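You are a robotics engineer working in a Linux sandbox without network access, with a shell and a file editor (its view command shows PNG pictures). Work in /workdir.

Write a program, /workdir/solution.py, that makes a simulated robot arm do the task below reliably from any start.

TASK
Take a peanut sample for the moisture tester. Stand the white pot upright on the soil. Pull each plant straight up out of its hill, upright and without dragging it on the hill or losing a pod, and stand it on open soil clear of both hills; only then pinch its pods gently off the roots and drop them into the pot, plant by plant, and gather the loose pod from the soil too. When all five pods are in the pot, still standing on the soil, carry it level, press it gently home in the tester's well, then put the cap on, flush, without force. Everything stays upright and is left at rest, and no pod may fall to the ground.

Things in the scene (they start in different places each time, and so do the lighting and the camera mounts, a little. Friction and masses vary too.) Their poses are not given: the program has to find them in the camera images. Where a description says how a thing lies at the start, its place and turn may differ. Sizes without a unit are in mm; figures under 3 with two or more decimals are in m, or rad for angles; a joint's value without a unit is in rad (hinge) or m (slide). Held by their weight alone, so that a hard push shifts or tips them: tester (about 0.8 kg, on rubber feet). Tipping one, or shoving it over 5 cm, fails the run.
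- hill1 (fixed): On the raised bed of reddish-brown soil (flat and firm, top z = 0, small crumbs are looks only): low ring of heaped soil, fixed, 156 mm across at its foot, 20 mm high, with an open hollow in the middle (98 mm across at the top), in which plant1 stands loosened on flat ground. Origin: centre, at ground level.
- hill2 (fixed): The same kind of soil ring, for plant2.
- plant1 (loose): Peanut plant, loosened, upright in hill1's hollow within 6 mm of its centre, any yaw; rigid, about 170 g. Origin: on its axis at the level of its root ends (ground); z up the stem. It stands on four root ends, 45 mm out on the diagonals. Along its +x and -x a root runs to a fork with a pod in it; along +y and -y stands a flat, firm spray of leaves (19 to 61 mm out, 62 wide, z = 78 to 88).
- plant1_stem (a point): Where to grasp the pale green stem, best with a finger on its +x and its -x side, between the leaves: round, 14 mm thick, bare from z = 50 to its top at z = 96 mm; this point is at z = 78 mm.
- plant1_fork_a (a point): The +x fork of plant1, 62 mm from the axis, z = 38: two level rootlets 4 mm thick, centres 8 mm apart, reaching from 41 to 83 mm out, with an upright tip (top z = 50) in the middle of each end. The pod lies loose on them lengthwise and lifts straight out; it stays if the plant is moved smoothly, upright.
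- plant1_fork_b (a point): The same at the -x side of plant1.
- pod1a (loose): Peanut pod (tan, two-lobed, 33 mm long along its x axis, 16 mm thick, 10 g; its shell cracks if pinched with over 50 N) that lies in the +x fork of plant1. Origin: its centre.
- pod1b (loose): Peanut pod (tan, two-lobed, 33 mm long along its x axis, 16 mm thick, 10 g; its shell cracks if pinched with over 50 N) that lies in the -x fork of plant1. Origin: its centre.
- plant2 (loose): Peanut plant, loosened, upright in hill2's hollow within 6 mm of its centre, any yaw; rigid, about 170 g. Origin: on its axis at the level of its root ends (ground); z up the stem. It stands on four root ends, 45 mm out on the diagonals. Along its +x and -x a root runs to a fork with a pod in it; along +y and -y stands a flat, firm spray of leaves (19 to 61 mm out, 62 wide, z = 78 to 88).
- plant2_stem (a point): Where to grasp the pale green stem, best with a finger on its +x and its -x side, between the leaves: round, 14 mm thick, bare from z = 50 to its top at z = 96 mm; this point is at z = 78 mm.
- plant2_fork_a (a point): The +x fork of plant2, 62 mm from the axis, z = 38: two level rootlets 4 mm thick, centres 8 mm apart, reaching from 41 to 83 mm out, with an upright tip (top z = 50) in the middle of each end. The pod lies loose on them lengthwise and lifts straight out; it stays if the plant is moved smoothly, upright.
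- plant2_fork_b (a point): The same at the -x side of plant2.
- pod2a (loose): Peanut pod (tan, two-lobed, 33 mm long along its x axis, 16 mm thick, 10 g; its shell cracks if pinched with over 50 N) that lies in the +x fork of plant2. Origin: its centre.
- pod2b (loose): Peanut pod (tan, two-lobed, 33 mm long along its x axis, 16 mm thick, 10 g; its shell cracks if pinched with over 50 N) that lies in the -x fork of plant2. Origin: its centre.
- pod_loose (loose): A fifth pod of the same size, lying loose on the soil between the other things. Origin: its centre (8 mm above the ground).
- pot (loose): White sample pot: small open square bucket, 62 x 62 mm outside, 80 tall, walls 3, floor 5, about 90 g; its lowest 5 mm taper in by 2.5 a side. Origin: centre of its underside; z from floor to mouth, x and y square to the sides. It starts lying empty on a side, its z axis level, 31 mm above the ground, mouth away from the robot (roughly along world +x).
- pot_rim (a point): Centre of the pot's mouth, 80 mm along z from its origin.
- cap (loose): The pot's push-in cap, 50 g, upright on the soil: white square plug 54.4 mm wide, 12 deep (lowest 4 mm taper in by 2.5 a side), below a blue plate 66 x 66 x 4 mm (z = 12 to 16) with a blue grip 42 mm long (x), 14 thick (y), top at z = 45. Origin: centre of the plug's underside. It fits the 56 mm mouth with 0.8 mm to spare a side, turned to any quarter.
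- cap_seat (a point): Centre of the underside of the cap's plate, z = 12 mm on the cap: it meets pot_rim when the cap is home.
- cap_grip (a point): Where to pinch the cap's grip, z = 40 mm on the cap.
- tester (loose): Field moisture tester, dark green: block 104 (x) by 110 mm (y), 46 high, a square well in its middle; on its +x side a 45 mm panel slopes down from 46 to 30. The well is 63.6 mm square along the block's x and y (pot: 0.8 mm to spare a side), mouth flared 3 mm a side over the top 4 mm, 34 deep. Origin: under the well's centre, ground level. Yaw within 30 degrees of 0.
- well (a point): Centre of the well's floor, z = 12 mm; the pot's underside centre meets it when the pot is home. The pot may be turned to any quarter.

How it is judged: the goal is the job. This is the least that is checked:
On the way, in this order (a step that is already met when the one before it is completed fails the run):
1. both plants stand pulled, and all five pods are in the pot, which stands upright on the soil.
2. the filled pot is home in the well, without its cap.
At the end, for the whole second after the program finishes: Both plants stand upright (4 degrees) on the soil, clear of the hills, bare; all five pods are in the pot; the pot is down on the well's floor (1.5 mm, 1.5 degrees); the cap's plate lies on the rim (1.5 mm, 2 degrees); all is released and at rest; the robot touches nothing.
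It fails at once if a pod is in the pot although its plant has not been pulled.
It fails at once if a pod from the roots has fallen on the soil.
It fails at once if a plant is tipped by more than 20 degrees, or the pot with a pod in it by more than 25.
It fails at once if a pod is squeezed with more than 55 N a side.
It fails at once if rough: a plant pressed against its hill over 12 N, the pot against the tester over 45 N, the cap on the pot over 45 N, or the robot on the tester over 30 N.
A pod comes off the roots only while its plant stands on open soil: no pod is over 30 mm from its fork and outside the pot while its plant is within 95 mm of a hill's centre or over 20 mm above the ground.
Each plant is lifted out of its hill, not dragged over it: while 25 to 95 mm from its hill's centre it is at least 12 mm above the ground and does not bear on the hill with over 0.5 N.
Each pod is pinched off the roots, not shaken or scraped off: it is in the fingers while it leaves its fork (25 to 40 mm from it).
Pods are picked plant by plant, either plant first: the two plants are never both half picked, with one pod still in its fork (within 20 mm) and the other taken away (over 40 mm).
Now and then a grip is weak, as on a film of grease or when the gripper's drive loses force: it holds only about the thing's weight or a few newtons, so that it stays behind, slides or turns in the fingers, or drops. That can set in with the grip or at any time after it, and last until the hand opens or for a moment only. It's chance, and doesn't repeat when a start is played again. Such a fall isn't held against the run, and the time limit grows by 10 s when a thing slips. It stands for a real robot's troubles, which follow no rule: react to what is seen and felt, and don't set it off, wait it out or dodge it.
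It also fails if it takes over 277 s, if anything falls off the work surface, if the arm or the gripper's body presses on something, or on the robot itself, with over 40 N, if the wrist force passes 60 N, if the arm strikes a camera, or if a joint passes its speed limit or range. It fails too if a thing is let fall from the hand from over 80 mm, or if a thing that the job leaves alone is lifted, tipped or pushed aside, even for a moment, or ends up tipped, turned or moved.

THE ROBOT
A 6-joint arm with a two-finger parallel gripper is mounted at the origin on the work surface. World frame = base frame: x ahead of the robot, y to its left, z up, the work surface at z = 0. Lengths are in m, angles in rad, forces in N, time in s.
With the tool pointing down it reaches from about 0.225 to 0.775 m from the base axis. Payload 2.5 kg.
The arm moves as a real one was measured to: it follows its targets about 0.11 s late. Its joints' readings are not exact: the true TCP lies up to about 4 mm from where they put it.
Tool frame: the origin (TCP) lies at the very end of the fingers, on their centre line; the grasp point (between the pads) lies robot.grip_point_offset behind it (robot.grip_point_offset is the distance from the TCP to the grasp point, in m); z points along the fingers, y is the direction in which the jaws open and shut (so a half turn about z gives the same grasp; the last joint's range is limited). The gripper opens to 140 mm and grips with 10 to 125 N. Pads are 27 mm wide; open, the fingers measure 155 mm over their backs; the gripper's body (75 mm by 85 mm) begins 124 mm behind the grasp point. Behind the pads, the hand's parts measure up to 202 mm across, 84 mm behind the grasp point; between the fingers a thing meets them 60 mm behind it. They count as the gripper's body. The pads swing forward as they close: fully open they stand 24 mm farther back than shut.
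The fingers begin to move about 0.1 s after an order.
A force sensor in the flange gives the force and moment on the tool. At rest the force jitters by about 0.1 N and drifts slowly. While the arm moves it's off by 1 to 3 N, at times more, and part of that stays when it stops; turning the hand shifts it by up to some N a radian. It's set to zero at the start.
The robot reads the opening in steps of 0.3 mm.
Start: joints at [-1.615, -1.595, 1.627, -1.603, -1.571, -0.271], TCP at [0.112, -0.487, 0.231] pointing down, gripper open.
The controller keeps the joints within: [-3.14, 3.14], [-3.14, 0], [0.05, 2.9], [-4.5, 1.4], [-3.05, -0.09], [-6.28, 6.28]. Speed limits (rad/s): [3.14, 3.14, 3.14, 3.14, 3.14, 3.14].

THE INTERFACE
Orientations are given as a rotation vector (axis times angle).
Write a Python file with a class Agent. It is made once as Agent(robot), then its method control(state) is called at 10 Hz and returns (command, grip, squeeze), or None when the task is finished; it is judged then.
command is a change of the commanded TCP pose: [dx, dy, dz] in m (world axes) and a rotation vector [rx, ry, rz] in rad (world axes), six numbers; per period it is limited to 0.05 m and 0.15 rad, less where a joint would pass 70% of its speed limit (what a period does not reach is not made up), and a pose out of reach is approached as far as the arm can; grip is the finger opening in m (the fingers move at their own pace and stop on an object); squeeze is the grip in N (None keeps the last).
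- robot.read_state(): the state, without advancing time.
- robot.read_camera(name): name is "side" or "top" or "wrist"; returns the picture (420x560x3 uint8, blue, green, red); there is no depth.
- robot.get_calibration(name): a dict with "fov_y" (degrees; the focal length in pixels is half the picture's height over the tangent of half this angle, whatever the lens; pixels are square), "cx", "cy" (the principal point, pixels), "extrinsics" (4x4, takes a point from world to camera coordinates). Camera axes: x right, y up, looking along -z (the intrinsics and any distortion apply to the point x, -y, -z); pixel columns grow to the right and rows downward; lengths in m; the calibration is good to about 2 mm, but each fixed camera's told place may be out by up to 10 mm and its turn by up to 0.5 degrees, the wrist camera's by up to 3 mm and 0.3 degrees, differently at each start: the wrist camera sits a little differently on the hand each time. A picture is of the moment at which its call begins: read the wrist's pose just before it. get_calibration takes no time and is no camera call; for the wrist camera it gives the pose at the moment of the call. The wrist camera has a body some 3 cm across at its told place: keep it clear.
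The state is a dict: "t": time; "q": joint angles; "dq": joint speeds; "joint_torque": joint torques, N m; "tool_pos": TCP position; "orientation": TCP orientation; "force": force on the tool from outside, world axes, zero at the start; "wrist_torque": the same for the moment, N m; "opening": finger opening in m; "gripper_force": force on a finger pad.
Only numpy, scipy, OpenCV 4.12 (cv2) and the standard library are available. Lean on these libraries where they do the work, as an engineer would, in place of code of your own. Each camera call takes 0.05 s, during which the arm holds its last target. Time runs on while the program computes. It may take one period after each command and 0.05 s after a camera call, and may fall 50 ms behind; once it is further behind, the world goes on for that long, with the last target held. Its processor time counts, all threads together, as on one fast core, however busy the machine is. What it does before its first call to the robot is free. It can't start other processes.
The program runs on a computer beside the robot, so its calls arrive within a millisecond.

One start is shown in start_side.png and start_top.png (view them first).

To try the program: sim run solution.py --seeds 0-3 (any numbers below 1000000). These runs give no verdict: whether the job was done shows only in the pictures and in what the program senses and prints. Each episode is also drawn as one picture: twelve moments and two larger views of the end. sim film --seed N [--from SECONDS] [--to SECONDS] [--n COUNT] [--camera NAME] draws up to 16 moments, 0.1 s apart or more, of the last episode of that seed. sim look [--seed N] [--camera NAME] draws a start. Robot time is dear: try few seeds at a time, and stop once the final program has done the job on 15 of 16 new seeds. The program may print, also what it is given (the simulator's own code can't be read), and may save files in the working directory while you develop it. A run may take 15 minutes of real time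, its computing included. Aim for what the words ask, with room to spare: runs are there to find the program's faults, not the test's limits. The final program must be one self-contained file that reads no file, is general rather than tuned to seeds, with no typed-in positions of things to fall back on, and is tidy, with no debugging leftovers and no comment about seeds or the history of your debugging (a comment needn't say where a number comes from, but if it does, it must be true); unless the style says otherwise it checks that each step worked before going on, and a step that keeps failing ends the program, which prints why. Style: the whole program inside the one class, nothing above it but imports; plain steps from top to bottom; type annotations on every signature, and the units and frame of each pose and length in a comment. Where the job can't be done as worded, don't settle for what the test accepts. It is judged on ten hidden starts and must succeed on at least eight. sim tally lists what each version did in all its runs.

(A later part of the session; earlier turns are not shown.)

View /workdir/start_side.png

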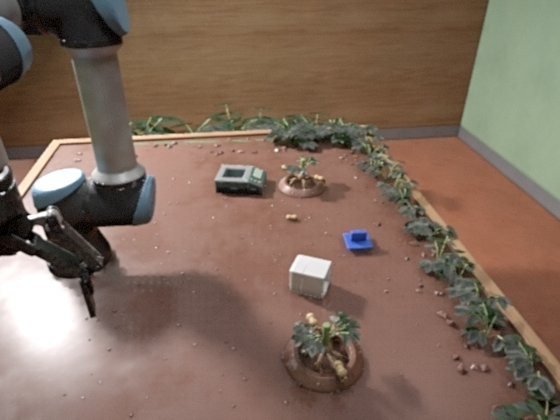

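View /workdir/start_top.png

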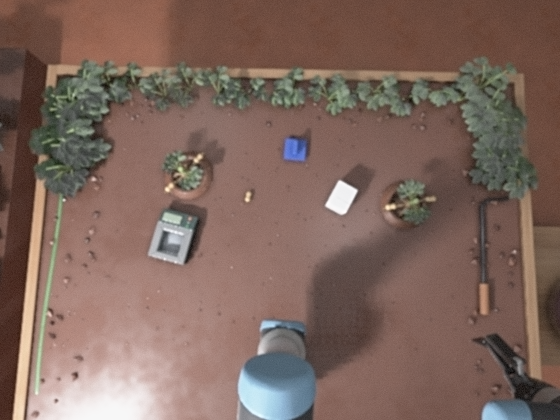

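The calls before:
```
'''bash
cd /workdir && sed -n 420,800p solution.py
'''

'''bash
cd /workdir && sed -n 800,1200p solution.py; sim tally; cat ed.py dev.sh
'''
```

```text
        yield from self.settle()
        if not self.measure_held(self.view("wrist")):
            yield from self.move(self.hand + [0, 0, 0.015, 0, 0], 0.08)
            raise self.Slip(f"{held.name} has turned in the fingers")
        home = self.hand_for(self.pose_at(seat[:3, 3], yaw))
        yield from self.move([*home[:2], min(home[2] + depth + 0.004, self.hand[2]), *home[3:]], 0.05)
        yield from self.settle()
        held.guarded, rest = False, self.state["force"].copy()
        for above_home, pace in ((depth - 0.008, 0.001), (0.004, 0.002), (-0.005, 0.0005)):
            if (yield from self.feel_down(home[2] + above_home, pace, rest, 6.0, True)):
                break
        if self.hand[2] - home[2] > 0.004:
            yield from self.move(home + [0, 0, depth + 0.01, 0, 0], 0.08)
            raise self.Slip(f"{held.name} catches on the way in")

    def set_down(self, z: float) -> Steps:
        """Lower the held thing until it touches, as expected at world TCP height z; returns whether it did."""
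        yield from self.move([*self.hand[:2], z + 0.004, *self.hand[3:]], 0.08)
        self.held.guarded = False
        return (yield from self.feel_down(z - 0.006, 0.0005))

    def put_down(self, slip: Exception) -> Steps:
        """After a slip, lower the pot or the cap onto open soil if it is still between the fingers."""
        self.say(f"{slip}; putting it down to start again")
        held, self.held.guarded = self.held, False
        yield from self.settle()
        if abs(self.state["opening"] - held.width) > 0.004:
            return
        if self.hand[2] < held.grasp_z + 0.002:
            return
        yield from self.move([*self.nearest_spot(self.hand[:2], 0.048, [held.name]), *self.hand[2:]], 0.15)
        measured = self.measure_held(self.view("wrist"))
        _, _, half_x, half_y, *_, height = self.SHAPES[held.name][0]
        corners = np.vstack([self.square(half_x, half_y, z) for z in (0, height)])
        ground = self.ground(self.hand[:2])
        touch_z = max(self.hand[2] - self.apply(self.held_pose(), corners)[:, 2].min() + ground, ground + 0.016)
        if measured:
            yield from self.set_down(min(touch_z, self.hand[2] - 0.004))
        else:
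            yield from self.feel_down(touch_z - 0.002, 0.0012)

    # ------------------------------------------------------------------ finding things

    def look(self, xy: np.ndarray, yaw: float, z: float, opening: float = OPEN) -> Steps:
        """Take a wrist picture of the world point xy from world TCP height z."""
        self.grip = opening
        yield from self.travel([*xy, z, yaw, 0])
        yield from self.settle()
        return self.view("wrist")

    def find(self, name: str, reader: Callable[..., np.ndarray | None], xy: np.ndarray, yaw: float, z: float,
             back: float = 0.0) -> Steps:
        """Look at the world point xy until `reader` makes out the named thing; record and return its pose.

        The TCP is at world height z, and `back` short of the point on the side away from the camera.
        """
        for turn, rise, reach in ((0, 0, 0.07), (np.pi / 2, 0.05, 0.15), (np.pi, 0.1, 0.22)):
            place = xy - back * np.array([np.cos(yaw + turn), np.sin(yaw + turn)])
            view = yield from self.look(place, self.nearest_yaw(yaw + turn, 2 * np.pi), z + rise)
            pose = reader(view, name, xy, reach)
            if pose is not None and np.linalg.norm(pose[:2, 3] - xy) > 0.06:
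                xy = pose[:2, 3]
                pose = reader((yield from self.look(xy, self.hand[3], z)), name, xy, 0.07)
            if pose is not None:
                self.scene[name] = pose
                return pose
        raise self.Failure(f"the wrist camera does not show {name} as it should be")

    def find_pot(self) -> Steps:
        rough, first = self.scene["pot"], not self.soundings
        middle = rough[:2, 3] + 0.04 * rough[:2, 2]
        yaw = self.nearest_yaw(self.yaw_of(rough), 2 * np.pi if first else np.pi / 2)
        pot = yield from self.find("pot", self.read_pot, middle, yaw, 0.135)
        if first:
            self.soundings.append(pot[:3, 3] - [0, 0, 0.031])
        return pot

    def find_plant(self, name: str) -> Steps:
        rough = self.scene[name]
        yaw = self.nearest_yaw(self.yaw_of(rough) + np.pi / 2, np.pi)
        # With the camera straight over the stem, its top shows as a plain disc.
        return (yield from self.find(name, self.read_plant, rough[:2, 3], yaw, 0.12, back=0.065))

    def find_tester(self) -> Steps:
        rough = self.scene["tester"]
        yaw = self.nearest_yaw(self.yaw_of(rough), np.pi / 2)
        # With the camera over the block, its walls stay out of sight and cannot be taken for its top edges.
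        tester = yield from self.find("tester", self.read_tester, rough[:2, 3], yaw, 0.11, back=0.05)
        self.soundings.append(tester[:3, 3].copy())
        return tester

    def find_cap(self) -> Steps:
        rough = self.scene["cap"]
        z = 0.15 if np.linalg.norm(rough[:2, 3] - self.scene["pot"][:2, 3]) < 0.1 else 0.12
        return (yield from self.find("cap", self.read_cap, rough[:2, 3], self.nearest_yaw(self.yaw_of(rough), np.pi / 2), z))

    def find_pod(self, xy: np.ndarray, everywhere: bool = True) -> Steps:
        """Return the pose of a loose pod, or None; looks about the world point xy first, then over the whole bed."""
        bearing = np.arctan2(xy[1], xy[0])
        yaw = self.nearest_yaw(bearing, np.pi / 2)
        views = [(xy, yaw, 0.13, 0.07), (xy, yaw + np.pi / 2, 0.22, 0.25), (xy, yaw - np.pi / 2, 0.22, 0.25)]
        if everywhere:
            angles = sorted(np.linspace(-0.9, 0.9, 5), reverse=bearing > 0)
            views += [(radius * np.array([np.cos(angle), np.sin(angle)]), angle, 0.25, 0.25)
                      for radius, order in ((0.36, 1), (0.62, -1)) for angle in angles[::order]]
        for place, yaw, z, reach in views:
            pod = self.read_pod((yield from self.look(place, yaw, z)), place, reach)
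            if pod is not None and (z > 0.13 or np.linalg.norm(pod[:2, 3] - place) > 0.03):
                view = yield from self.look(pod[:2, 3], self.hand[3], 0.13)
                closer = self.read_pod(view, pod[:2, 3], 0.03)
                pod = pod if closer is None else closer
            if pod is not None:
                return pod
        return None

    def read_pot(self, view: SimpleNamespace, name: str, xy: np.ndarray, reach: float) -> np.ndarray | None:
        """The pose of the pot within `reach` of the world point xy, whichever face it rests on, or None."""
        quarter, tester = np.radians(np.arange(0, 90, 4)), self.scene["tester"]
        _, lying = self.locate(view, "lying pot", xy, (reach, reach), np.radians(np.arange(-90, 90, 6)), 0.002, ["tester"])
        turns = (0, np.pi) if self.soundings else (0,)  # at the start its mouth points away from the robot
        guesses = [lying @ self.pose_at((0, 0, 0.031), turn, np.pi / 2) @ self.pose_at((0, 0, -0.04)) for turn in turns]
        if self.soundings:
            guesses.append(self.locate(view, "pot", xy, (reach, reach), quarter, 0.0015, ["tester"])[1])
        if np.linalg.norm(xy - tester[:2, 3]) < reach + 0.02:
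            guesses += [tester @ self.pose_at((0, 0, self.WELL_FLOOR)),
                        self.locate(view, "pot", xy, (reach, reach), quarter, 0.0015, height=self.TESTER_TOP)[1]]
        pot, quality = self.best_fit(view, self.pot_outline, guesses, self.ON_GROUND)
        if quality < 0.7:
            return None
        if pot[2, 2] > 0.9:
            inside, rim = (self.brightness(view, self.apply(pot, self.loop(self.square(half, half, self.POT_HEIGHT))[:, :3]))
                           for half in (0.02, 0.0295))
            if np.percentile(inside, 20) > 0.93 * np.median(rim):  # no hollow: it stands on its mouth
                return self.fit(view, self.pot_outline, pot @ self.pose_at((0, 0, self.POT_HEIGHT), 0, np.pi), self.ON_GROUND)[0]
        return pot

    def read_plant(self, view: SimpleNamespace, name: str, xy: np.ndarray, reach: float) -> np.ndarray | None:
        """The pose of an upright plant close to the world point xy, or None."""
        score, stem = self.locate(view, "stem", xy, (0.06, 0.06), np.zeros(1), 0.001)
        stem, quality = self.fit(view, self.stem_outline, stem, self.AT_KNOWN_HEIGHT[:2] + (0,) * 4, (5, 3, 2))
        likeness, rough = self.locate(view, "plant", stem[:2, 3], (0.004, 0.004), np.radians(np.arange(0, 180, 2)), 0.002)
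        plant = self.standing(stem[:2, 3], self.yaw_of(rough))
        # Of its two alike ends, the one nearer the known x axis stays +x, so that the forks keep their names.
        plant = plant @ self.pose_at((0, 0, 0), np.pi * (plant[:2, 0] @ self.scene[name][:2, 0] < 0))
        return plant if score > 0.15 and quality > 0.2 and likeness > 0.25 else None

    def read_tester(self, view: SimpleNamespace, name: str, xy: np.ndarray, reach: float) -> np.ndarray | None:
        """The pose of the tester close to the world point xy, or None."""
        yaws = self.yaw_of(self.scene[name]) + np.radians(np.arange(-16, 17, 2))
        _, rough = self.locate(view, "tester", xy, (0.04, 0.04), yaws, 0.002)
        tester, quality = self.fit(view, self.tester_outline, rough, self.ON_GROUND)
        return tester if quality > 0.65 else None

    def read_cap(self, view: SimpleNamespace, name: str, xy: np.ndarray, reach: float) -> np.ndarray | None:
        """The pose of the cap within `reach` of the world point xy, with its x axis along the grip, or None."""
        heights = (0, self.TESTER_TOP, self.WELL_FLOOR + self.POT_HEIGHT - self.CAP_SEAT)
        yaws = np.radians(np.arange(0, 90, 6))
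        scores, guesses = zip(*(self.locate(view, "cap", xy, (reach, reach), yaws, 0.002, height=height) for height in heights))
        if max(scores) < 0.65:  # too little blue: it is elsewhere, or overturned
            return None
        cap, quality = self.best_fit(view, self.cap_outline, guesses, self.ON_GROUND)
        if quality < 0.8:
            tilts = ((0, 0), (0.35, 0), (-0.35, 0), (0, 0.35), (0, -0.35))
            guesses = [guess @ self.pose_at((0, 0, 0), 0, *tilt) for guess in guesses for tilt in tilts]
            askew, better = self.best_fit(view, self.cap_outline, guesses, (0.01, 0.01, 0.02, 0.2, 0.2, 0.2))
            if better > quality + 0.1:
                cap, quality = askew, better
        turns = [cap, cap @ self.pose_at((0, 0, 0), np.pi / 2)]
        grip = self.loop(self.square(0.021, 0.007, 0.045))
        contrasts = [self.find_edges(view, grip, turn, 3)[2].mean() for turn in turns]
        return turns[int(np.argmax(contrasts))] if quality > 0.65 and cap[2, 2] > 0.8 else None

    def pod_in_fork(self, view: SimpleNamespace, fork: np.ndarray) -> np.ndarray | None:
        """The pose of the pod in a fork (a pose), or None if the fork is bare."""
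        yaws = self.yaw_of(fork) + np.radians(np.arange(-60, 61, 6))
        score, rough = self.locate(view, "pod", fork[:2, 3], (0.009, 0.009), yaws, 0.001, height=self.FORK[2] - 0.008)
        pod, quality = self.fit(view, self.pod_outline, rough @ self.pose_at((0, 0, 0.008)), self.AT_KNOWN_HEIGHT, (4, 2, 2))
        return pod if score > 0.55 and quality > 0.45 else None

    def read_pod(self, view: SimpleNamespace, xy: np.ndarray, reach: float) -> np.ndarray | None:
        """The pose of a pod within `reach` of the world point xy that is neither in the pot nor in a fork, or None."""
        taken = self.finger_mask(view) | self.polygon_mask(view, self.apply(self.scene["pot"], self.square(0.028, 0.028, self.POT_HEIGHT)))
        for plant, side in self.full_forks:
            doubt = 0 if plant in self.pulled else 0.02  # in its hill it is known only roughly
            taken |= self.polygon_mask(view, self.apply(self.fork(plant, side), self.square(0.02 + doubt, 0.009 + doubt, 0)))
        masked = SimpleNamespace(**{**vars(view), "picture": view.picture * ~taken[..., None]})
        score, rough = self.locate(masked, "pod", xy, (reach, reach), np.radians(np.arange(0, 180, 12)), 0.0015)
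        # It may lie on the soil, or nearer the camera on top of something.
        camera, centre = np.linalg.inv(view.eye)[:3, 3], rough[:3, 3] + [0, 0, 0.008]
        guesses = []
        for height in (0, self.HILL_TOP, self.TESTER_TOP):
            point = centre + (camera - centre) * height / (camera[2] - centre[2])
            distances, heights = self.footprints(point[:2], [])
            if height == 0 or height in np.round(heights[distances == 0], 3):
                guesses.append(self.pose_at(point, self.yaw_of(rough)))
        pod, quality = self.best_fit(view, self.pod_outline, guesses, self.AT_KNOWN_HEIGHT, (4, 2, 2))
        return pod if (score > 0.62 and quality > 0.7) or (score > 0.76 and quality > 0.4) else None

    # ------------------------------------------------------------------ planning

    def spots(self) -> np.ndarray:
        """World points (x, y) on the bed, in easy reach, at which a thing may be stood."""
        grid = np.array(list(product(np.arange(0.27, 0.68, 0.02), np.arange(-0.46, 0.47, 0.02))))
        reach = np.linalg.norm(grid, axis=1)
        return grid[(reach > 0.33) & (reach < 0.68)]

    def plan_pot_turn(self, pot: np.ndarray) -> tuple[np.ndarray, np.ndarray, float]:
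        """The hands at which the pot is gripped and set down a quarter turn later, and the lift between them."""
        middle, tester = self.apply(pot, np.array([0, 0, 0.04])), self.scene["tester"][:2, 3]
        lying = pot[2, 2] > -0.5
        yaw = self.nearest_yaw(np.arctan2(pot[1, 2], pot[0, 2]), 2 * np.pi) if lying else self.nearest_yaw(self.yaw_of(pot), np.pi / 2)
        spots = self.spots()
        spots = spots[self.room(spots, ["pot"]) > 0.08]
        costs = (np.linalg.norm(spots - tester, axis=1) + 0.4 * np.linalg.norm(spots - middle[:2], axis=1)
                 + 3 * self.carry_height(spots, tester, 0.05, ["pot", "tester"]))
        for name in self.PLANTS:  # leave the plants a way out of their hills
            costs += 3 * np.maximum(0.25 - np.linalg.norm(spots - self.scene[name][:2, 3], axis=1), 0)
        best, plan = np.inf, None
        for pitch, penalty in zip(np.radians([35, 45, 25, 15]), (0, 0.05, 0.1, 0.3)):
            start = self.backed(np.r_[middle, yaw, pitch], -self.robot.grip_point_offset)
            if not self.hand_fits([start, start + [0, 0, 0.04, 0, 0]], 0.085, ["pot"]):
                continue
            for index, turn in product(np.argsort(costs), np.radians([0, 30, -30, 60, -60, 85, -85])):
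                spot, cost = spots[index], costs[index] + penalty
                if cost + 0.12 >= best:
                    break
                z = self.ground(spot) + (0.04 if lying else 0.031)
                end = np.r_[spot, z, np.arctan2(spot[1], spot[0]) + turn, pitch - np.pi / 2]
                end = self.backed(end, -self.robot.grip_point_offset)
                if not self.hand_fits([end, self.backed(end, 0.08)], 0.095, ["pot"]):
                    continue
                lowest = self.carry_height(middle[:2], spot, 0.07, ["pot"]) + 0.03
                cost += 0.05 * abs(end[3] - start[3])
                for lift in (lowest, lowest + 0.04, lowest + 0.08):
                    way = np.linspace(start, end, 16) + [0, 0, lift, 0, 0]
                    if cost + 4 * lift < best and self.hand_fits(way, 0.062, ["pot"]):
                        best, plan = cost + 4 * lift, (start, end, lift)
        if plan is None:
            raise self.Failure("there is no room to turn the pot up")
        return plan

    def plan_plant_spot(self, name: str, highest: float) -> np.ndarray:
        """The world point (x, y) for a plant: free, near the pot, off the pot's way, past nothing over `highest`."""
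        here, pot = self.scene[name][:2, 3], self.scene["pot"][:2, 3]
        spots = self.spots()
        spots = spots[(self.room(spots, [name]) > 0.11) & (self.room(spots, [name, *self.HILLS]) > 0.12)]
        spots = spots[self.carry_height(here, spots, 0.09, [name]) < highest]
        if not len(spots):
            raise self.Failure(f"there is no open soil for {name}")
        cost = (np.linalg.norm(spots - here, axis=1) + 0.6 * np.linalg.norm(spots - pot, axis=1)
                + 8 * self.carry_height(here, spots, 0.09, [name]))
        for thing in ("pot", "cap"):
            way = np.linspace(self.scene[thing][:2, 3], self.scene["tester"][:2, 3], 20)
            cost += 0.15 * (np.linalg.norm(spots[:, None] - way, axis=2).min(axis=1) < 0.135)
        return spots[np.argmin(cost)]

    def plan_pod_grasps(self, pod: np.ndarray) -> list[tuple[np.ndarray, float]]:
        """The hands, each with its opening, that can get at a loose pod; the best first."""
        ways = ((0.036, 0), (0.026, 0), (0.036, 0.5), (0.036, -0.5), (0.042, np.pi / 2))  # opening, turn from its length
        for skip in ((), self.HILLS):  # as a last resort the fingers may come down on a hill's slope
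            grasps = []
            for aside, (opening, turn) in product((0, 0.011, -0.011), ways):
                yaw = self.nearest_yaw(self.yaw_of(pod) + turn, np.pi)
                hand = np.r_[pod[:2, 3] + aside * np.array([np.cos(yaw), np.sin(yaw)]), pod[2, 3] - 0.005, yaw, 0]
                if self.hand_fits([hand + [0, 0, rise, 0, 0] for rise in (0.002, 0.015, 0.03)], opening, skip, 0.0):
                    grasps.append((hand, opening))
            if grasps:
                break
        return grasps

    def nearest_spot(self, xy: np.ndarray, room: float, skip: Sequence[str]) -> np.ndarray:
        """The world point (x, y) nearest to xy that has `room` around it."""
        spots = np.vstack([xy, self.spots()])
        spots = spots[self.room(spots, skip) > room]
        return spots[np.argmin(np.linalg.norm(spots - xy, axis=1))]

    def footprints(self, xy: np.ndarray, skip: Sequence[str]) -> tuple[np.ndarray, np.ndarray]:
        """Level distances from world points (..., 2) to each obstacle prism, and the prisms' heights."""
        distances, heights = [], []
        for name, pose in self.scene.items():
            if name in skip:
                continue
            local = (xy - pose[:2, 3]) @ self.pose_at((0, 0, 0), self.yaw_of(pose))[:2, :2]
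            raised = pose[2, 3] - self.ground(pose[:2, 3])
            for x, y, half_x, half_y, rounding, hollow, height in self.SHAPES[name.rstrip("12")]:
                outside = np.linalg.norm(np.maximum(np.abs(local - [x, y]) - [half_x, half_y], 0), axis=-1)
                distances.append(np.maximum(np.maximum(outside - rounding, hollow - outside), 0))
                heights.append(height + (raised if raised > 0.008 else 0))
        return np.stack(distances, axis=-1), np.array(heights)

    def room(self, xy: np.ndarray, skip: Sequence[str]) -> np.ndarray:
        """Level distance from world points (..., 2) to the nearest obstacle."""
        return self.footprints(xy, skip)[0].min(axis=-1)

    def carry_height(self, start: np.ndarray, end: np.ndarray, radius: float, skip: Sequence[str]) -> np.ndarray:
        """Height of the tallest obstacle within `radius` of the straight way between world points (x, y)."""
        distances, heights = self.footprints(np.linspace(start, end, 25), skip)
        return ((distances.min(axis=0) < radius) * heights).max(axis=-1)

    def hand_fits(self, hands: Iterable[np.ndarray], opening: float, skip: Sequence[str], margin: float = 0.004) -> bool:
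        """Whether the arm reaches each hand in comfort, with gripper, camera and wrist clear of obstacles."""
        half = opening / 2
        # Balls (x, y, z, radius) in the tool frame: the body, camera and wrist, then the fingers.
        balls = [(0, 0, -0.17, 0.05), (0, 0, -0.23, 0.05), (0.078, 0, -0.224, 0.03), (0, 0, -0.3, 0.06),
                 (0, 0, -self.WRIST_LENGTH, 0.07), (-0.1, 0, -self.WRIST_LENGTH, 0.07)]
        for side in (-1, 1):
            balls += [(x, side * (half + 0.004), z, 0.005) for x in (-0.009, 0, 0.009) for z in (-0.004, -0.025, -0.045)]
            balls += [(0, side * (half + 0.013), -0.078, 0.02), (0, side * (half / 2 + 0.03), -0.115, 0.025)]
        balls = np.array(balls)
        poses = [self.pose_of(hand) for hand in hands]
        wrists = np.array([np.linalg.norm(self.apply(pose, np.array([0, 0, -self.WRIST_LENGTH]))[:2]) for pose in poses])
        if wrists.min() < 0.29 or wrists.max() > 0.83:
            return False
        centres = np.array([self.apply(pose, balls[:, :3]) for pose in poses])
        distances, heights = self.footprints(centres[..., :2], skip)
        gaps = np.hypot(distances, np.maximum(centres[..., 2:] - heights, 0)).min(axis=-1)
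        return bool((gaps - balls[:, 3]).min() > margin)

    def fork(self, plant: str, side: int) -> np.ndarray:
        """The pose that a pod has in a plant's +x (side 1) or -x (side -1) fork."""
        return self.scene[plant] @ self.pose_at(self.FORK * [side, 1, 1])

    def ground(self, xy: Sequence[float]) -> float:
        """World height of the soil at xy as the joint readings put it, from the nearest soundings."""
        if not self.soundings:
            return 0.0
        points = np.array(self.soundings)
        return float(np.average(points[:, 2], weights=1 / (0.01 + ((points[:, :2] - xy) ** 2).sum(axis=1))))

    def standing(self, xy: Sequence[float], yaw: float, height: float = 0.0) -> np.ndarray:
        """The pose of an upright thing at the world point xy, `height` above the soil."""
        return self.pose_at((*xy, self.ground(xy) + height), yaw)

    def nearest_yaw(self, yaw: float, step: float, near: float | None = None) -> float:
        """The yaw + n * step nearest to `near`; by default to the hand's yaw, kept from winding up."""
        near = np.clip(self.hand[3], -1.5, 1.5) if near is None else near
        return float(yaw + step * np.round((near - yaw) / step))

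    # ------------------------------------------------------------------ moving

    def step(self, hand: np.ndarray) -> Steps:
        """Aim at a hand for one period; raises Slip if the held thing is felt to be in trouble."""
        target = self.pose_of(hand)
        turn = Rotation.from_matrix(target[:3, :3] @ self.sent[:3, :3].T).as_rotvec()
        command = np.r_[target[:3, 3] - self.sent[:3, 3], turn]
        self.hand, self.sent = np.array(hand, float), target
        self.forces.append(self.state["force"])
        yield command, self.grip, self.squeeze
        held = self.held
        if held and held.guarded:
            if self.state["opening"] < min(held.width, self.WIDTHS[held.name.rstrip("12")]) - 0.004:
                raise self.Slip(f"{held.name} has left the fingers")
            if held.firm and not self.grip_is_firm():
                raise self.Slip(f"the grip on {held.name} has gone weak")
            push = self.state["force"] - np.median(self.forces, axis=0)
            if held.name != "pod" and max(np.linalg.norm(push[:2]), push[2]) > 8:
                held.guarded = False
                yield from self.step(np.r_[self.state["tool_pos"] + 0.002 * push / np.linalg.norm(push), self.hand[3:]])
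                raise self.Slip(f"{held.name} has met something")

    def grip_is_firm(self) -> bool:
        return self.state["gripper_force"] > 0.65 * self.held.squeeze

    def wait(self, periods: int) -> Steps:
        for _ in range(periods):
            yield from self.step(self.hand)

    def settle(self) -> Steps:
        """Wait for the arm to stop; make up for any motion that the controller has cut short."""
        for _ in range(25):
            yield from self.wait(1)
            if np.abs(self.state["dq"]).max() < 0.006:
                tool = self.tool_pose(self.state)
                if np.abs(tool - self.sent).max() < (0.01 if self.held else 0.001):  # a held thing may be in contact
                    return
                self.sent = tool
                yield from self.wait(2)
        raise self.Failure("the arm does not reach its target")

    def move(self, hand: Sequence[float], speed: float = 0.45, turn_speed: float = 1.35, watch_every: int = 0) -> Steps:
        """Go straight to a hand, easing in and out, at the given top speeds (m/s, rad/s).
```

```text
        """Go straight to a hand, easing in and out, at the given top speeds (m/s, rad/s).

        With `watch_every`, the held thing is checked by camera every so many periods and at the end.
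        """
        start, change = self.hand, np.array(hand, float) - self.hand
        way = np.linspace(start, hand, 12)
        wrists = np.array([self.backed(point, self.WRIST_LENGTH)[:3] for point in way])
        azimuth = np.unwrap(np.arctan2(wrists[:, 1], wrists[:, 0]))
        turn = 11 * np.abs(np.diff([azimuth, way[:, 3] - azimuth, way[:, 3], 1.4 * way[:, 4]])).max()
        distance, sweep = np.linalg.norm(change[:3]), 11 * np.linalg.norm(np.diff(wrists, axis=0), axis=1).max()
        if distance < 1e-4 and turn < 1e-3:
            return
        acceleration = min(5 * speed, 1.5)
        duration = max(1.5 * distance / speed, 1.5 * sweep / 0.45, 1.5 * turn / turn_speed,
                       np.sqrt(6 * distance / acceleration), np.sqrt(turn))
        count = int(np.ceil(duration / self.PERIOD))
        for index in range(1, count + 1):
            part = index / count
            yield from self.step(start + change * part * part * (3 - 2 * part))
            if watch_every and (count - index) % watch_every == 0 and index > 1:
                self.watch()

    def travel(self, hand: Sequence[float]) -> Steps:
        """Go to a hand that is high enough to stay at, over everything on the way and around the base."""
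        xy = np.array(hand[:2])
        safe = self.ground(xy) + float(self.carry_height(self.hand[:2], xy, 0.09, [])) + 0.01
        if self.hand[2] < safe - 0.003:
            yield from self.move([*self.hand[:2], safe, *self.hand[3:]])
        middle = (self.hand + hand) / 2
        if np.linalg.norm(middle[:2]) < 0.3:
            yield from self.move([*(middle[:2] * 0.36 / np.linalg.norm(middle[:2])), max(middle[2], safe), *middle[3:]])
        yield from self.move([*xy, max(hand[2], safe), *hand[3:]])
        yield from self.move(hand)

    def reach(self, hand: Sequence[float], opening: float, wary: bool) -> Steps:
        """Set the fingers and come straight down to a hand; when `wary`, slowly and stopping at a touch."""
        self.grip = opening
        yield from self.travel([*hand[:2], max(self.ground(hand[:2]) + self.CLEAR_Z, hand[2] + 0.035), *hand[3:]])
        yield from self.open_to(opening)
        if wary:
            yield from self.move(np.add(hand, [0, 0, 0.035, 0, 0]), 0.15)
            if (yield from self.feel_down(hand[2], 0.001)):
                yield from self.move(self.hand + [0, 0, 0.004, 0, 0])
        else:
            yield from self.move(hand, 0.15)

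    def carry(self, pose: np.ndarray, speed: float, watch_every: int = 4) -> Steps:
        """Move the held thing to a pose, watching that it stays put in the fingers."""
        yield from self.move(self.hand_for(pose), speed, 1.1, watch_every)

    def feel_down(self, z: float, pace: float, rest: np.ndarray | None = None, limit: float = 3.0, give: bool = False) -> Steps:
        """Descend by `pace` a period to world height z; stop and return True on a push over `limit`.

        `rest` is the force reading without contact; with `give`, the hand yields to sideways pushes.
        """
        if rest is None:
            yield from self.wait(2)
            rest = self.state["force"].copy()
        while self.hand[2] > z + 1e-5:
            push = self.state["force"] - rest
            if push[2] > limit:
                yield from self.step(np.r_[self.hand[:2], self.state["tool_pos"][2] + 0.0001, self.hand[3:]])
                return True
            aside = give * np.clip((push[:2] - np.clip(push[:2], -3, 3)) * 3e-5, -0.0003, 0.0003)
            yield from self.step(np.r_[self.hand[:2] + aside, max(z, self.hand[2] - pace), self.hand[3:]])
        return False

    def open_to(self, opening: float) -> Steps:
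        """Order a finger opening and wait until the fingers have stopped."""
        self.grip = opening
        if abs(self.state["opening"] - opening) < 0.0005:
            return
        for period in range(12):
            before = self.state["opening"]
            yield from self.wait(1)
            if abs(self.state["opening"] - opening) < 0.0005 or (period > 1 and abs(self.state["opening"] - before) < 0.0004):
                return

    def grasp(self, name: str, pose: np.ndarray | None = None, tolerance: float = 3.5) -> Steps:
        """Close on a thing that has the given pose, and note how it sits in the fingers.

        `tolerance` is how many pixels the pot or the cap may then shift before that counts as a slip.
        """
        yield from self.wait(1)
        yield from self.open_to(0.0)
        kind, opening = name.rstrip("12"), self.state["opening"]
        in_tool = np.eye(4) if pose is None else np.linalg.inv(self.sent) @ pose
        self.held = held = SimpleNamespace(name=name, width=opening, in_tool=in_tool, grasp_z=self.hand[2],
                                           guarded=True, firm=kind != "pod", tolerance=tolerance, quality=1.0,
                                           squeeze=self.squeeze, rest=self.state["force"], slide=0.0,
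                                           outline=self.pot_outline if kind == "pot" else self.cap_outline)
        if kind == "plant":
            view = self.view("wrist")
            mask = (np.maximum(self.colour(view, "green"), self.colour(view, "tan")) > 0.5) & ~self.finger_mask(view)
            mask &= self.polygon_mask(view, self.apply(pose, np.vstack([self.square(0.085, 0.01, 0.047), self.square(0.03, 0.06, 0.083)])))
            held.first, held.reference = in_tool.copy(), self.leafiness(view)
            held.marks = cv2.goodFeaturesToTrack(held.reference, 80, 0.02, 5, mask=mask.astype(np.uint8))
        if opening < self.WIDTHS[kind] - 0.004 or (kind != "pod" and opening > self.WIDTHS[kind] + 0.005):
            raise self.Slip(f"the fingers have missed {name}")
        if not self.grip_is_firm():
            raise self.Slip(f"the grip on {name} is weak")
        if kind in ("pot", "cap"):
            view = self.view("wrist")
            seen, held.quality = self.fit(view, held.outline, view.tool @ in_tool, self.IN_FINGERS, (4, 2), view.tool)
            held.in_tool = np.linalg.inv(view.tool) @ seen

    def watch(self) -> None:
        """Raise Slip if the camera shows that the held thing has moved in the fingers."""
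        held = self.held
        if held.name in self.PLANTS:
            slipped = abs(self.plant_slide() - held.slide) > 0.004
        else:
            view = self.view("wrist")
            before = view.tool @ held.in_tool
            seen, quality = self.fit(view, held.outline, before, self.IN_FINGERS, (held.tolerance + 2, 2), view.tool)
            points = held.outline(view, seen)[:, :3]
            shifts = self.project(view, self.apply(seen, points)) - self.project(view, self.apply(before, points))
            slipped = quality < 0.45 * held.quality or np.median(np.linalg.norm(shifts, axis=1)) > held.tolerance
        if slipped:
            raise self.Slip(f"{held.name} has slipped in the fingers")
        held.rest = np.median(self.forces, axis=0)

    def plant_slide(self) -> float:
        """Measure how far the held plant has slid towards the fingertips, from how its picture has shrunk."""
        held, view = self.held, self.view("wrist")
        if held.marks is None:
            raise self.Failure(f"the wrist camera does not show {held.name} in the fingers")
        marks = cv2.calcOpticalFlowPyrLK(held.reference, self.leafiness(view), held.marks, None, winSize=(21, 21), maxLevel=2)[0]
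        vanishing_point = self.project(view, self.apply(view.tool, np.array([0, 0, 1000.0])))
        before, now = (np.linalg.norm(pixels[:, 0] - vanishing_point, axis=1) for pixels in (held.marks, marks))
        distance = 0.215  # from the camera to the leaves and pods, along the tool's z
        slide = float(np.median(distance * (before / now - 1)[before > np.percentile(before, 25)]))
        held.in_tool = self.pose_at((0, 0, slide)) @ held.first
        return slide

    def measure_held(self, view: SimpleNamespace) -> bool:
        """Measure anew how the pot or the cap sits in the fingers, even if it has slid; False if it cannot be."""
        held = self.held
        for slide in (0, 0.005, 0.01, 0.015):
            guess = view.tool @ self.pose_at((0, 0, slide)) @ held.in_tool
            seen, quality = self.fit(view, held.outline, guess, self.IN_FINGERS, (4, 2), view.tool)
            if quality > 0.75 * held.quality:
                held.in_tool = np.linalg.inv(view.tool) @ seen
                return True
        return False

    def release(self, opening: float) -> Steps:
        """Open the fingers and draw them clear."""
        if self.held and self.held.name != "pod":
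            self.scene[self.held.name] = self.held_pose()
        self.held, self.squeeze = None, self.FIRM
        yield from self.open_to(opening)
        if self.hand[4] < -0.5:
            yield from self.move(self.backed(self.hand, 0.08), 0.2)
        top = max(self.hand[2] + 0.04, self.ground(self.hand[:2]) + self.CLEAR_Z)
        yield from self.move([*self.hand[:2], top, *self.hand[3:]], 0.25)

    def held_pose(self) -> np.ndarray:
        return self.sent @ self.held.in_tool

    def hand_for(self, pose: np.ndarray) -> np.ndarray:
        """The hand that brings the held thing to a pose."""
        return self.hand_at(pose @ np.linalg.inv(self.held.in_tool))

    def hand_at(self, tool: np.ndarray) -> np.ndarray:
        """The hand nearest to a TCP pose."""
        yaw, pitch, _ = Rotation.from_matrix(tool[:3, :3]).as_euler("ZYX")
        return np.r_[tool[:3, 3], self.nearest_yaw(yaw, 2 * np.pi, self.hand[3]), pitch]

    def backed(self, hand: np.ndarray, distance: float) -> np.ndarray:
        """The hand drawn back along the fingers by `distance`."""
        return np.r_[hand[:3] - distance * self.pose_of(hand)[:3, 2], hand[3:]]

    # ------------------------------------------------------------------ seeing

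    def view(self, camera: str) -> SimpleNamespace:
        """A picture with its geometry; `eye` takes world points to camera axes x right, y down, z ahead."""
        state, told = self.robot.read_state(), self.robot.get_calibration(camera)
        picture = self.robot.read_camera(camera)
        tool, eye = self.tool_pose(state), np.diag([1.0, -1, -1, 1]) @ told["extrinsics"]
        if camera == "wrist":
            eye = eye @ tool @ self.mount @ np.linalg.inv(tool)
        return SimpleNamespace(picture=picture, eye=eye, tool=tool, opening=state["opening"],
                               ycc=cv2.cvtColor(picture, cv2.COLOR_BGR2YCrCb).astype(np.float32),
                               focal=len(picture) / 2 / np.tan(np.radians(told["fov_y"]) / 2),
                               centre=np.array([told["cx"], told["cy"]]))

    def project(self, view: SimpleNamespace, points: np.ndarray) -> np.ndarray:
        """Pixels (column, row) of world points."""
        local = self.apply(view.eye, points)
        return view.centre + view.focal * local[..., :2] / local[..., 2:]

    def brightness(self, view: SimpleNamespace, points: np.ndarray) -> np.ndarray:
        """The picture's brightness (0 to 255) at world points."""
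        return cv2.remap(view.ycc, self.project(view, points)[None].astype(np.float32), None, cv2.INTER_LINEAR)[0, :, 0]

    def colour(self, view: SimpleNamespace, name: str) -> np.ndarray:
        """How well each pixel has the named colour, from 0 to 1."""
        light, red, yellow = cv2.split(cv2.cvtColor(view.picture.astype(np.float32) / 255, cv2.COLOR_BGR2Lab))
        leafy = yellow - red - np.median((yellow - red)[::8, ::8])
        ramps = {"blue": [(-yellow, 10, 20)], "tan": [(leafy, 5, 11), (red, -4, 0)],
                 "green": [(leafy, 3, 8), (-red, -4, 2)], "pale green": [(leafy, 10, 60)], "grey": [(-red, -8, -3)],
                 "white": [(-red, -9, -4), (light, 50, 80)]}[name]
        return np.prod([np.clip((value - low) / (high - low), 0, 1) for value, low, high in ramps], axis=0)

    @staticmethod
    def leafiness(view: SimpleNamespace) -> np.ndarray:
        """An 8-bit picture in which leaves and pods stand out from the soil, whatever the shading."""
        _, red, yellow = cv2.split(cv2.cvtColor(view.picture.astype(np.float32) / 255, cv2.COLOR_BGR2Lab))
        return np.clip(6 * cv2.GaussianBlur(yellow - red, (0, 0), 1) + 60, 0, 255).astype(np.uint8)

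    def locate(self, view: SimpleNamespace, look: str, centre: Sequence[float], reach: Sequence[float], yaws: np.ndarray,
               cell: float, avoid: Sequence[str] = (), height: float = 0.0) -> tuple[float, np.ndarray]:
        """Match a look within `reach` (x, y) of a world point, on maps of `cell` size, off the things in `avoid`.

        Returns the score (1 is perfect) and the upright pose, `height` above the soil.
        """
        rim = 0.01
        size = max(np.hypot(abs(x) + a, abs(y) + b) for *_, patches in self.LOOKS[look] for x, y, a, b in patches)
        pad = int((size + rim) / cell) + 1
        axes = [middle + cell * np.arange(-int(half / cell) - pad, int(half / cell) + pad + 1) for middle, half in zip(centre, reach)]
        grid = np.stack(np.meshgrid(*axes, indexing="ij"), axis=-1)
        own = cell * np.stack(np.mgrid[-pad:pad + 1, -pad:pad + 1], axis=-1)
        scores = 0.0
        for colour, z, patches in self.LOOKS[look]:
            points = np.dstack([grid, np.full(grid.shape[:2], z + height + self.ground(centre))])
            seen = cv2.remap(self.colour(view, colour), self.project(view, points).astype(np.float32), None, cv2.INTER_LINEAR)
            matches = []
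            for yaw in yaws:
                local = own @ self.pose_at((0, 0, 0), yaw)[:2, :2]
                outside = np.min([(np.abs(local - [x, y]) - [a, b]).max(axis=-1) for x, y, a, b in patches], axis=0)
                inner, ring = outside < 0, (outside >= 0) & (outside < rim)
                template = (inner / inner.sum() - ring / ring.sum()).astype(np.float32)
                matches.append(cv2.matchTemplate(seen, template, cv2.TM_CCORR))
            scores = scores + np.array(matches) / len(self.LOOKS[look])
        places = grid[pad:-pad, pad:-pad]
        if avoid:
            scores[:, self.room(places, [name for name in self.scene if name not in avoid]) < 0.7 * size] = -1
        turn, row, column = np.unravel_index(np.argmax(scores), scores.shape)
        return float(scores[turn, row, column]), self.standing(places[row, column], yaws[turn], height)

    def find_edges(self, view: SimpleNamespace, outline: np.ndarray, pose: np.ndarray,
                   span: float) -> tuple[np.ndarray, np.ndarray, np.ndarray]:
        """The strongest edge within `span` pixels across each outline point: its pixel, normal and contrast."""
        pixels = self.project(view, self.apply(pose, outline[:, :3]))
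        along = self.project(view, self.apply(pose, outline[:, :3] + 0.001 * outline[:, 3:])) - pixels
        along /= np.linalg.norm(along, axis=1, keepdims=True)
        normals = along[:, ::-1] * [1, -1]
        offsets = np.arange(-span - 1, span + 1.1, 0.5)
        lines = pixels[:, None] + offsets[:, None] * normals[:, None]
        profiles = np.mean([cv2.remap(view.ycc, (lines + shift * along[:, None]).astype(np.float32), None, cv2.INTER_CUBIC)
                            for shift in (-1, 0, 1)], axis=0)
        slopes = np.linalg.norm((profiles[:, 2:] - profiles[:, :-2]) * [1, 3, 3], axis=2)
        best = (slopes * (1 - 0.3 * (offsets[1:-1] / span) ** 2))[:, 1:-1].argmax(axis=1) + 1
        before, peak, after = (slopes[np.arange(len(best)), best + shift] for shift in (-1, 0, 1))
        fraction = np.clip((before - after) / (2 * np.minimum(before - 2 * peak + after, -1e-6)), -0.5, 0.5)
        return pixels + (offsets[best + 1] + 0.5 * fraction)[:, None] * normals, normals, peak

    def fit(self, view: SimpleNamespace, outline: Outline, pose: np.ndarray, freedom: Sequence[float],
            spans: Sequence[float] = (7, 3, 2), axes: np.ndarray | None = None) -> tuple[np.ndarray, float]:
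        """Move a pose until its outline lies on the picture's edges; returns it and the share that does.

        `freedom` counts along and about `axes` (a pose; default: world axes at the thing's origin).
        """
        axes = self.pose_at(pose[:3, 3]) if axes is None else axes
        in_axes, free = np.linalg.inv(axes) @ pose, np.flatnonzero(freedom)
        hidden = self.finger_mask(view) if outline != self.fingertip_outline else np.zeros(view.picture.shape[:2], bool)

        def moved(amounts: np.ndarray) -> np.ndarray:
            change, matrix = np.zeros(6), np.eye(4)
            change[free] = amounts * np.take(freedom, free)
            matrix[:3, :3], matrix[:3, 3] = cv2.Rodrigues(change[3:])[0], change[:3]
            return axes @ matrix @ in_axes

        def misses(amounts: np.ndarray) -> np.ndarray:
            across = ((self.project(view, self.apply(moved(amounts), points[:, :3])) - edges) * normals).sum(axis=1)
            return np.r_[across * (contrast > 7), 0.3 * amounts]

        amounts = np.zeros(len(free))
        for span in spans:
            points = outline(view, moved(amounts))
            columns, rows = np.round(self.project(view, self.apply(moved(amounts), points[:, :3]))).astype(int).T
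            points = points[~np.pad(hidden, 1, constant_values=True)[np.clip(rows + 1, 0, 421), np.clip(columns + 1, 0, 561)]]
            if len(points) < 10:
                return pose, 0.0
            edges, normals, contrast = self.find_edges(view, points, moved(amounts), span)
            amounts = least_squares(misses, amounts, loss="soft_l1" if span > 2 else "cauchy", f_scale=0.4, max_nfev=10).x
        return moved(amounts), float(np.mean((np.abs(misses(amounts)[:len(points)]) < 0.7) & (contrast > 7)))

    def best_fit(self, view: SimpleNamespace, outline: Outline, guesses: Sequence[np.ndarray], freedom: Sequence[float],
                 spans: Sequence[float] = (7, 3, 2)) -> tuple[np.ndarray, float]:
        """The best of the fits that start from several poses."""
        fits = [self.fit(view, outline, guess, freedom, spans) for guess in guesses]
        return fits[int(np.argmax([quality for _, quality in fits]))]

    def polygon_mask(self, view: SimpleNamespace, corners: np.ndarray) -> np.ndarray:
        """The pixels covered by the convex body with these world corners, and a little around them."""
        mask, hull = np.zeros(view.picture.shape[:2], np.uint8), cv2.convexHull(np.int32(self.project(view, corners)))
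        cv2.fillConvexPoly(mask, hull, 1)
        return cv2.polylines(mask, [hull], True, 1, 6) > 0

    def finger_mask(self, view: SimpleNamespace) -> np.ndarray:
        """The pixels that the fingers may cover."""
        half, tip = view.opening / 2, self.tip_z(view.opening)
        # Cross-sections (half x, inner y, outer y, z) of a pad and of its links, tool frame.
        pad = [(0.0135, half, half + 0.0075, tip), (0.0135, half, half + 0.0075, tip - 0.065)]
        links = [(0.019, half, half + 0.033, tip - 0.068), (0.019, 0.004, 0.066, -0.15)]
        bodies = [np.array([(x, side * y, z) for a, *ys, z in part for x in (-a, a) for y in ys])
                  for side, part in product((-1, 1), (pad, links))]
        return np.any([self.polygon_mask(view, self.apply(view.tool, corners)) for corners in bodies], axis=0)

    # ------------------------------------------------------------------ outlines
    # An outline is an array of points with their directions (x, y, z, dx, dy, dz) in the thing's frame.

    def fingertip_outline(self, view: SimpleNamespace, pose: np.ndarray) -> np.ndarray:
        half, z = view.opening / 2, self.tip_z(view.opening)
        return np.vstack([self.line(np.array([0.0135, side * half, z]), np.array([x, side * y, z]), 8)
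                          for side in (-1, 1) for x, y in ((0.0135, half + 0.0075), (-0.0135, half))])

    def pot_outline(self, view: SimpleNamespace, pose: np.ndarray) -> np.ndarray:
        corners = [self.square(0.0285, 0.0285, 0), self.square(0.031, 0.031, 0.005), self.square(0.031, 0.031, self.POT_HEIGHT)]
        outline = self.silhouette(view, pose, np.vstack(corners))
        points, tester = self.apply(pose, outline[:, :3]), self.scene["tester"]
        in_well = np.linalg.norm(pose[:2, 3] - tester[:2, 3]) < 0.015
        return outline[points[:, 2] > tester[2, 3] + self.TESTER_TOP] if in_well and pose[2, 3] < 0.03 else outline

    def cap_outline(self, view: SimpleNamespace, pose: np.ndarray) -> np.ndarray:
        return self.silhouette(view, pose, np.vstack([self.square(0.033, 0.033, z) for z in (self.CAP_SEAT, 0.016)]))

    def tester_outline(self, view: SimpleNamespace, pose: np.ndarray) -> np.ndarray:
        return self.loop(self.square(0.052, 0.055, self.TESTER_TOP))

    def pod_outline(self, view: SimpleNamespace, pose: np.ndarray) -> np.ndarray:
        """The rims of both lobes as the camera sees them."""
        sight = np.linalg.inv(view.eye @ pose)[:3, 3]
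        across = np.cross(sight, [1, 0, 0])
        outward = np.cross(across, sight)
        across, outward = across / np.linalg.norm(across), outward / np.linalg.norm(outward)
        return np.vstack([self.arc(np.array([end * 0.0085, 0, 0]), end * outward, across, 0.008, range(-110, 111, 10))
                          for end in (-1, 1)])

    def stem_outline(self, view: SimpleNamespace, pose: np.ndarray) -> np.ndarray:
        return self.arc(np.array([0, 0, 0.096]), np.eye(3)[0], np.eye(3)[1], 0.007, range(0, 360, 10))

    def silhouette(self, view: SimpleNamespace, pose: np.ndarray, corners: np.ndarray) -> np.ndarray:
        """The outline of the convex body with these corners, as the camera sees it."""
        pixels = self.project(view, self.apply(pose, corners)).astype(np.float32)
        hull = cv2.convexHull(pixels, returnPoints=False)[:, 0]
        return np.vstack([self.line(corners[start], corners[end], max(int(np.linalg.norm(pixels[end] - pixels[start]) / 3), 2))
                          for start, end in zip(hull, np.roll(hull, 1))])

    def loop(self, corners: np.ndarray) -> np.ndarray:
        return np.vstack([self.line(start, end, 24) for start, end in zip(corners, np.roll(corners, 1, axis=0))])

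    @staticmethod
    def line(start: np.ndarray, end: np.ndarray, count: int) -> np.ndarray:
        direction = (end - start) / np.linalg.norm(end - start)
        return np.hstack([np.linspace(start, end, count + 2)[1:-1], np.tile(direction, (count, 1))])

    @staticmethod
    def arc(centre: np.ndarray, first: np.ndarray, second: np.ndarray, radius: float, degrees: Iterable[float]) -> np.ndarray:
        """Points of a circle, at angles counted from the unit vector `first` towards `second`."""
        angles = np.radians(list(degrees))[:, None]
        return np.hstack([centre + radius * (np.cos(angles) * first + np.sin(angles) * second),
                          np.cos(angles) * second - np.sin(angles) * first])

    @staticmethod
    def square(half_x: float, half_y: float, z: float) -> np.ndarray:
        return np.array([(half_x, half_y, z), (-half_x, half_y, z), (-half_x, -half_y, z), (half_x, -half_y, z)])

    # ------------------------------------------------------------------ geometry

    @staticmethod
    def tip_z(opening: float) -> float:
        """Tool z of the fingertips: they swing back on 0.1 m links, by 0.024 when fully open."""
        return float(0.1 * (np.sqrt(1 - (opening / 0.2 - 0.049) ** 2) - 0.9988))

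    @staticmethod
    def pose_at(position: Sequence[float], yaw: float = 0.0, pitch: float = 0.0, roll: float = 0.0) -> np.ndarray:
        pose = np.eye(4)
        pose[:3, :3], pose[:3, 3] = Rotation.from_euler("ZYX", [yaw, pitch, roll]).as_matrix(), position
        return pose

    def pose_of(self, hand: np.ndarray) -> np.ndarray:
        return self.pose_at(hand[:3], hand[3], hand[4], np.pi)

    @staticmethod
    def tool_pose(state: dict[str, Any]) -> np.ndarray:
        pose = np.eye(4)
        pose[:3, :3], pose[:3, 3] = Rotation.from_rotvec(state["orientation"]).as_matrix(), state["tool_pos"]
        return pose

    @staticmethod
    def yaw_of(pose: np.ndarray) -> float:
        """The heading of a pose's x axis, read from its y axis so that it holds for any pitch."""
        return float(np.arctan2(-pose[0, 1], pose[1, 1]))

    @staticmethod
    def bearing(start: np.ndarray, end: np.ndarray) -> float:
        """The heading from one world point (x, y) to another."""
        return float(np.arctan2(end[1] - start[1], end[0] - start[0]))
version 1, probe.py: 1 runs, on seeds 1; peak wrist force 0 N, highest fall 0 mm
version 2, probe.py: 24 runs, on seeds 0-23; peak wrist force 0 N, highest fall 0 mm
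version 3, probe.py: 16 runs, on seeds 0-15; peak wrist force 0 N, highest fall 0 mm
version 4, probe.py: 2 runs, on seeds 5,13; peak wrist force 1 N, highest fall 0 mm
version 5, probe2.py: 1 runs, on seeds 5; peak wrist force 28 N, highest fall 0 mm
version 6, dev.py: 2 runs, on seeds 0-1; peak wrist force 71 N, highest fall 0 mm
version 7, dev.py: 2 runs, on seeds 0-1; peak wrist force 30 N, highest fall 0 mm
version 8, dev.py: 2 runs, on seeds 0-1; peak wrist force 60 N, highest fall 33 mm
version 9, dev.py: 4 runs, on seeds 2-5; peak wrist force 29 N, highest fall 34 mm
version 10, dev.py: 4 runs, on seeds 6-9; peak wrist force 60 N, highest fall 74 mm
version 11, dev.py: 4 runs, on seeds 10-13; peak wrist force 63 N, highest fall 54 mm
version 12, dev.py: 4 runs, on seeds 0,11,14-15; peak wrist force 60 N, highest fall 74 mm
The program as it stands hasn't run.
s=open('solution.py').read()
def rep(a,b,n=1):
    global s
    assert s.count(a)==n,(a,s.count(a)); s=s.replace(a,b)
def between(a,b,new):
    global s
    i=s.index(a);j=s.index(b,i);s=s[:i]+new+s[j:]
def save(): open('solution.py','w').write(s)
cat solution.py devtail.py > dev.py
sim run dev.py --seeds $1 > out.txt 2>&1
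python3 - <<'P'
import re,os
t=open('out.txt').read()
for m in re.finditer(r'seed (\d+): (?:(?!\nseed \d+: ).)*?key (\d+)',t,re.S): os.replace(f'd/r{m[2]}.pkl',f'd/run{m[1]}.pkl')
P
cat out.txt
```

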